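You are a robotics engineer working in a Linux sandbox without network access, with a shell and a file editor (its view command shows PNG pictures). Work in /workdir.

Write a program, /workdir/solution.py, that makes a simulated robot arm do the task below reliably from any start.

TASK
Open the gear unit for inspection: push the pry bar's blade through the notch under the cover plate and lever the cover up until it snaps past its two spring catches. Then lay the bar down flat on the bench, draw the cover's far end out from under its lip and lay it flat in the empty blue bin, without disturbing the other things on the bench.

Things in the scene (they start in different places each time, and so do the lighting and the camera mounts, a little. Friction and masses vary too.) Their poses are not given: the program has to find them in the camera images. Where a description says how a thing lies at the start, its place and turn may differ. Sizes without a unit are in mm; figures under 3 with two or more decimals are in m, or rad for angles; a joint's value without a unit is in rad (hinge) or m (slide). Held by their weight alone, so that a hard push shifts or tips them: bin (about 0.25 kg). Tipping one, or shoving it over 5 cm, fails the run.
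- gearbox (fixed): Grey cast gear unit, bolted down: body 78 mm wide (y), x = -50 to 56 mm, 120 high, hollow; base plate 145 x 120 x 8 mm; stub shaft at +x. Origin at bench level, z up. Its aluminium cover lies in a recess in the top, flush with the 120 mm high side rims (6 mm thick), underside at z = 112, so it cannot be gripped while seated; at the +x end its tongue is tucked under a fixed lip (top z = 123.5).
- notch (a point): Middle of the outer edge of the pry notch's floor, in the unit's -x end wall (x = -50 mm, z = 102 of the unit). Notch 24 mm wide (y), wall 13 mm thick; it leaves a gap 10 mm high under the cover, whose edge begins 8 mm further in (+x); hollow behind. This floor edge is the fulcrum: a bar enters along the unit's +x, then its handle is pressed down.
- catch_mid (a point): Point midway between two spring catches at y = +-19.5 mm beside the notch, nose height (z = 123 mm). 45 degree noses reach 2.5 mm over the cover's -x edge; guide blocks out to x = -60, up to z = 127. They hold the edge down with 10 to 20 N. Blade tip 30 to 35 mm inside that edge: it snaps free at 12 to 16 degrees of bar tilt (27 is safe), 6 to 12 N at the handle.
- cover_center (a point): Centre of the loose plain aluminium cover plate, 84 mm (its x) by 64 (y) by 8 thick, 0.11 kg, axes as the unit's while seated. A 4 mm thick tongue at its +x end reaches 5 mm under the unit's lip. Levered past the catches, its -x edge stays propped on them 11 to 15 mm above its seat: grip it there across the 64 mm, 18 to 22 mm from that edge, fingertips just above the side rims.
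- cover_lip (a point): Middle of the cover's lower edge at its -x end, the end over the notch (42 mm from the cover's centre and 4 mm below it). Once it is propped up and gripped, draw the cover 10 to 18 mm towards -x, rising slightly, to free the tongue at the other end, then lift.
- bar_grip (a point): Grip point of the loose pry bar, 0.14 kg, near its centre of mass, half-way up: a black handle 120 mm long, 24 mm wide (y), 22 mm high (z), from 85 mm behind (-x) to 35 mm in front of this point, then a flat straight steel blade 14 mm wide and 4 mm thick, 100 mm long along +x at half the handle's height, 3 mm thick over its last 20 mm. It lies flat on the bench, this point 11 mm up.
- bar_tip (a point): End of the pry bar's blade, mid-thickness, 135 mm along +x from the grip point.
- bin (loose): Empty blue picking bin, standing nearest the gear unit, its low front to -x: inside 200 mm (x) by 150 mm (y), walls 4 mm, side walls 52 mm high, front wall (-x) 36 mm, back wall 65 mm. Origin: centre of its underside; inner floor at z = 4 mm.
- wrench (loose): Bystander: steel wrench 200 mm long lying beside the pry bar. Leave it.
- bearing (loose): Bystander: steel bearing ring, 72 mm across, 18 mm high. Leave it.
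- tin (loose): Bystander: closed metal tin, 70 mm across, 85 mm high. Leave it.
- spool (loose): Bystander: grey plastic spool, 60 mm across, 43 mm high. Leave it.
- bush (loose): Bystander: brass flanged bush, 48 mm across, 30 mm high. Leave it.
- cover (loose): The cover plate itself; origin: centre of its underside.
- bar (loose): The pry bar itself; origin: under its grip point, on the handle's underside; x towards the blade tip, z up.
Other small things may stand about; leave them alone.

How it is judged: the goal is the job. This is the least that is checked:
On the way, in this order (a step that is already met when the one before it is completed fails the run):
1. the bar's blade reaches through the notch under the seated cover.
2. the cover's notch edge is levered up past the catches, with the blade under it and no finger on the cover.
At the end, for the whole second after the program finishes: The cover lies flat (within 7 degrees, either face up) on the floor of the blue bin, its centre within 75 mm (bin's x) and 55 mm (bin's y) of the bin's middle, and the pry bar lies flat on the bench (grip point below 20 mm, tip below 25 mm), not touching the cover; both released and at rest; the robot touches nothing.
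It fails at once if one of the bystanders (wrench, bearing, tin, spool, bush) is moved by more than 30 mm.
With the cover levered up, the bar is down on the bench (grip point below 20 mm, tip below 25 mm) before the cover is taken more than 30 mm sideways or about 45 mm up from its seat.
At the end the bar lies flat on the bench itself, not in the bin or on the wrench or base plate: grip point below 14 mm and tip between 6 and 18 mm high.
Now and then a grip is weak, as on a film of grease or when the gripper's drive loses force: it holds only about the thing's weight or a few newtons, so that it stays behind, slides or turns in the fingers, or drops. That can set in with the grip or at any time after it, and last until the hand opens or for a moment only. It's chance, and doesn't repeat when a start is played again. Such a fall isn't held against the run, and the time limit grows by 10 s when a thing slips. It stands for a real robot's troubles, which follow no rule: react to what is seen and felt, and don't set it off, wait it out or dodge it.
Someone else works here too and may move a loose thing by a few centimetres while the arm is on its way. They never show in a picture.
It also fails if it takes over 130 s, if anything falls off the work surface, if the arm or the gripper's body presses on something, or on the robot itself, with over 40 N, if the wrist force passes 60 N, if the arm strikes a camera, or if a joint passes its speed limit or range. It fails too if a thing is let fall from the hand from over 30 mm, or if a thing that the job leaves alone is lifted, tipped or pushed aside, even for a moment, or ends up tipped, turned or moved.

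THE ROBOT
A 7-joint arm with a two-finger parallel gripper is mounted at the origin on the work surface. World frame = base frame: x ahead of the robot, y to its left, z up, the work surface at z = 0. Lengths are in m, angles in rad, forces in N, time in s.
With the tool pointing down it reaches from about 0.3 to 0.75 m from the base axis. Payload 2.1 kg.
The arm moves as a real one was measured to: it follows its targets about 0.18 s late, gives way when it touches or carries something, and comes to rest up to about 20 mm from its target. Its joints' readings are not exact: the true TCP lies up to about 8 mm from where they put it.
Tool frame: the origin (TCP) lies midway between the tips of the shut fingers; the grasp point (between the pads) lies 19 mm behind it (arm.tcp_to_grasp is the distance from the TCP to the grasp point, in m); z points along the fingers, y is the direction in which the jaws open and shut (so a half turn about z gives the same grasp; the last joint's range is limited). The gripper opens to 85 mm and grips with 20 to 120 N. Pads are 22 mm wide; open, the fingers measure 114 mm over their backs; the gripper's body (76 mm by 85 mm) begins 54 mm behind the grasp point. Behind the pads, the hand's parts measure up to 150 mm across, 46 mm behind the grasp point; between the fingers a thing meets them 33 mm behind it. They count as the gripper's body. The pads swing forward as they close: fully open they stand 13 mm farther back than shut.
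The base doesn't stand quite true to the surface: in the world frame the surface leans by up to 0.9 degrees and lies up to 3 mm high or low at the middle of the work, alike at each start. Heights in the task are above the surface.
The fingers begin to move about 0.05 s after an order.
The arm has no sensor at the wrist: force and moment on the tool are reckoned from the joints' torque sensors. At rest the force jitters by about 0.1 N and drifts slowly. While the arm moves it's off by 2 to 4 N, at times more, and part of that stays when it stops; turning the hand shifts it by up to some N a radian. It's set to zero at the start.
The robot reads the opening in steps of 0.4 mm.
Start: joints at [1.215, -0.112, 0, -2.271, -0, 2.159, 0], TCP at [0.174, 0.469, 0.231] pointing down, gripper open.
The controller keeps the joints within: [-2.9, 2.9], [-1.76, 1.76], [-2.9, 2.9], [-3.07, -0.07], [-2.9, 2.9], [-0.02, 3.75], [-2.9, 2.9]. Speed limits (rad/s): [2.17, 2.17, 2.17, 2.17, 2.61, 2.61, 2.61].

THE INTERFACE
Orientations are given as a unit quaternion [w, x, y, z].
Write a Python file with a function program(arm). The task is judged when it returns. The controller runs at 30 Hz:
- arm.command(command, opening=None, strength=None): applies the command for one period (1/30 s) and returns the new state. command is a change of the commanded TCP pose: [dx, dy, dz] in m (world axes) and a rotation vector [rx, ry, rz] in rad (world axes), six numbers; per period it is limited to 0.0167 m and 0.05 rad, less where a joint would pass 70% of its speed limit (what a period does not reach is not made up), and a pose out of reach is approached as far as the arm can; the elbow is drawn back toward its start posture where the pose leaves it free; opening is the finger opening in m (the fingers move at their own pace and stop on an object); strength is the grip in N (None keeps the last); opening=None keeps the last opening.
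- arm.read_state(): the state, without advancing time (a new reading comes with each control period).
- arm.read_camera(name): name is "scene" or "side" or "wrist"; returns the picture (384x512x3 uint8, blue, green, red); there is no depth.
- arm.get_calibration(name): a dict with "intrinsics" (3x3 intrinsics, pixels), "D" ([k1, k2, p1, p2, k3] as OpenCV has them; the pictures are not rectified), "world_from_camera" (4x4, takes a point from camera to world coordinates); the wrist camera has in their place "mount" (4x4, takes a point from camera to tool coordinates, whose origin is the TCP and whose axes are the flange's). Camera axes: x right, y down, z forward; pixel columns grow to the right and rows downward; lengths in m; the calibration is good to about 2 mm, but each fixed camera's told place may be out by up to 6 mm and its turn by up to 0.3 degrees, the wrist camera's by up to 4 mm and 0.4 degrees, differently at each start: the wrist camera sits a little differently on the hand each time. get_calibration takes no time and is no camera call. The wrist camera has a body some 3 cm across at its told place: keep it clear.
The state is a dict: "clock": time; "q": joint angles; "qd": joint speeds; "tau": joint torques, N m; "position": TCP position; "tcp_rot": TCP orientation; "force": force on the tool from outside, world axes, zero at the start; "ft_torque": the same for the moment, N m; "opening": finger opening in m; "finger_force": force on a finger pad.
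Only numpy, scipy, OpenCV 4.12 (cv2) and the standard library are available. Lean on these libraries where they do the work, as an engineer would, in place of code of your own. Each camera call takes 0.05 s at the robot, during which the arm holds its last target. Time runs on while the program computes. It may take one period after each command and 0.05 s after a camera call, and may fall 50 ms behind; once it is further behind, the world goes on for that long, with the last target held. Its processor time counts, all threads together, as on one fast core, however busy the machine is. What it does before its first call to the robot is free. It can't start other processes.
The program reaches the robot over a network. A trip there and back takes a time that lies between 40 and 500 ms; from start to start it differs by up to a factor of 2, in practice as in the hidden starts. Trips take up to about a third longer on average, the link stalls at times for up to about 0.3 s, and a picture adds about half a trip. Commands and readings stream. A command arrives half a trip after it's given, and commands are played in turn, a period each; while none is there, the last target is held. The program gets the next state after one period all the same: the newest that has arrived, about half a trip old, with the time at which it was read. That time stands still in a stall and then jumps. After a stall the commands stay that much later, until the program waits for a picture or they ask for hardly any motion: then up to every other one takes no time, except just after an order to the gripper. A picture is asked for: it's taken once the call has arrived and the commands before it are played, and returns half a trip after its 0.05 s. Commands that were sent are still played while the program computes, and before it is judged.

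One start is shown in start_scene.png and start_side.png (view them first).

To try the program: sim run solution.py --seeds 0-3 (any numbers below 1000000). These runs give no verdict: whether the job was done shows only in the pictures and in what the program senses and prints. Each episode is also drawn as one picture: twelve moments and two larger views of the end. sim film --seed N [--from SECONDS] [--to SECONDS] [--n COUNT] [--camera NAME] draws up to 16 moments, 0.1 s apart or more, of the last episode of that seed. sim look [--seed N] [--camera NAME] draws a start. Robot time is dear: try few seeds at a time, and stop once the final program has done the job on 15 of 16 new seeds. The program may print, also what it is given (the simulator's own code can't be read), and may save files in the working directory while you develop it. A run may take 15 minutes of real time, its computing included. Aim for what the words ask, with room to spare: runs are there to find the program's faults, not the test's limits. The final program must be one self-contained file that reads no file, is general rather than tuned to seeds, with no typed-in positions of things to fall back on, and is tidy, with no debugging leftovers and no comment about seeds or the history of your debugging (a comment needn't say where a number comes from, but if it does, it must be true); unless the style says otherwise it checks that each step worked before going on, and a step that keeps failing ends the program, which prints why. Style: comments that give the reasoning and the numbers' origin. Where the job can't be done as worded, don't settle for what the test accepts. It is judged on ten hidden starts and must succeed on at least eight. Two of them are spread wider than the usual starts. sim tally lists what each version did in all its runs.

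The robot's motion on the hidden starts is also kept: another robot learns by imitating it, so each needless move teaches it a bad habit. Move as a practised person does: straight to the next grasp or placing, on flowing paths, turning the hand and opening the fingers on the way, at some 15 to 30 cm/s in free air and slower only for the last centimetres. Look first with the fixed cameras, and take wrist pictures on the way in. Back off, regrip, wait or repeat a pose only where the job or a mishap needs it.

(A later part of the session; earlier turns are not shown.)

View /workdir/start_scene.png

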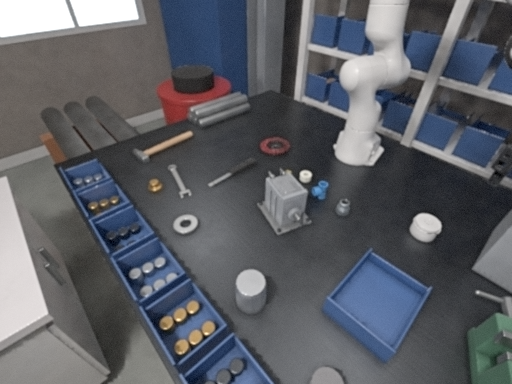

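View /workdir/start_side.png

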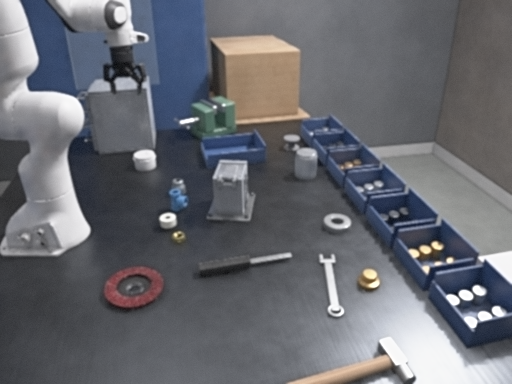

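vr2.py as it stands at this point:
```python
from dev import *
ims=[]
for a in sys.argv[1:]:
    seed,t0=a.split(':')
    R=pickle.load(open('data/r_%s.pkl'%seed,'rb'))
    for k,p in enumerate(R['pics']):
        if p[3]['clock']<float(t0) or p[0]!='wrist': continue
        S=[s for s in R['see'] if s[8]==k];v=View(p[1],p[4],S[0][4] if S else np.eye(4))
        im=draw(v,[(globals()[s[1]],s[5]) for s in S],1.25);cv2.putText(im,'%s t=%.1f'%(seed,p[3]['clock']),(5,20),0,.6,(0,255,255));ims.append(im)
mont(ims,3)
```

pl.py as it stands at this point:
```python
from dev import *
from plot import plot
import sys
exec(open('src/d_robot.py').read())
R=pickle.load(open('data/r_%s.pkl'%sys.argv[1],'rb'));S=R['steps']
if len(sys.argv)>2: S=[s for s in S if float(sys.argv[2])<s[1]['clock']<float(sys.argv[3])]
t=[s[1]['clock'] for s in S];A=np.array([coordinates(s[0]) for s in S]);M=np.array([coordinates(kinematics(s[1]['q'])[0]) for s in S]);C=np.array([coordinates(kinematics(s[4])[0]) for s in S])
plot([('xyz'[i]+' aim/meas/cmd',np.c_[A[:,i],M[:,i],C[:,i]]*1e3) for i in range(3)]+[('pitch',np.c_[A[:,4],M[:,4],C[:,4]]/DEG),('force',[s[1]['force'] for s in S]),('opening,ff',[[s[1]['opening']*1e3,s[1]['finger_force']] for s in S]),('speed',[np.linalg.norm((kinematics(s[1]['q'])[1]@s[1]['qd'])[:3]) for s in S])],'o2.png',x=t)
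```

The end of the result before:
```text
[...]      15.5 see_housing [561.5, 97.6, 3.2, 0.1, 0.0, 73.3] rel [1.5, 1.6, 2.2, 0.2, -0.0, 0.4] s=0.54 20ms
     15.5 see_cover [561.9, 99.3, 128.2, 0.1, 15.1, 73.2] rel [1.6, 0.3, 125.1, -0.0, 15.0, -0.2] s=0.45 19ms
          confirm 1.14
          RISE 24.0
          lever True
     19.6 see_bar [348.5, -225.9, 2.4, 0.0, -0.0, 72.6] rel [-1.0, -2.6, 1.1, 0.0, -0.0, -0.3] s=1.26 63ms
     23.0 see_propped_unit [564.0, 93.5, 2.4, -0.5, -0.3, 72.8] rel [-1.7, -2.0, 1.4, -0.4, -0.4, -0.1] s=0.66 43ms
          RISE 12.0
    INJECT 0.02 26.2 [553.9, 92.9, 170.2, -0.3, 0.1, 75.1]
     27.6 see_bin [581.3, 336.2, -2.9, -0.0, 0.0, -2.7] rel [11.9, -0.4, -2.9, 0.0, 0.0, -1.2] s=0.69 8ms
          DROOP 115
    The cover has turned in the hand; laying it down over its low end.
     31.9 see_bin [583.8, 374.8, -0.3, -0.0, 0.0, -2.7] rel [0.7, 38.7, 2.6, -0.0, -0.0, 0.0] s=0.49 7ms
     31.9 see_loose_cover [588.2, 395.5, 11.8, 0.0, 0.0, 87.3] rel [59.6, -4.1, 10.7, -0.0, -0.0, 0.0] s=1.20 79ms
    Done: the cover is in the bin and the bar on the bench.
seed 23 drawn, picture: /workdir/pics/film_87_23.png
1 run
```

```bash
cd /workdir; python3 vr2.py 23:15 21:25; sim film --seed 23 --from 27.4 --to 32 --n 16 --camera wrist; python3 pl.py 23 25 33
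```

View /workdir/o.png

View /workdir/pics/part_4_23.png

View /workdir/o2.png

```text
picture: /workdir/pics/part_4_23.png
```

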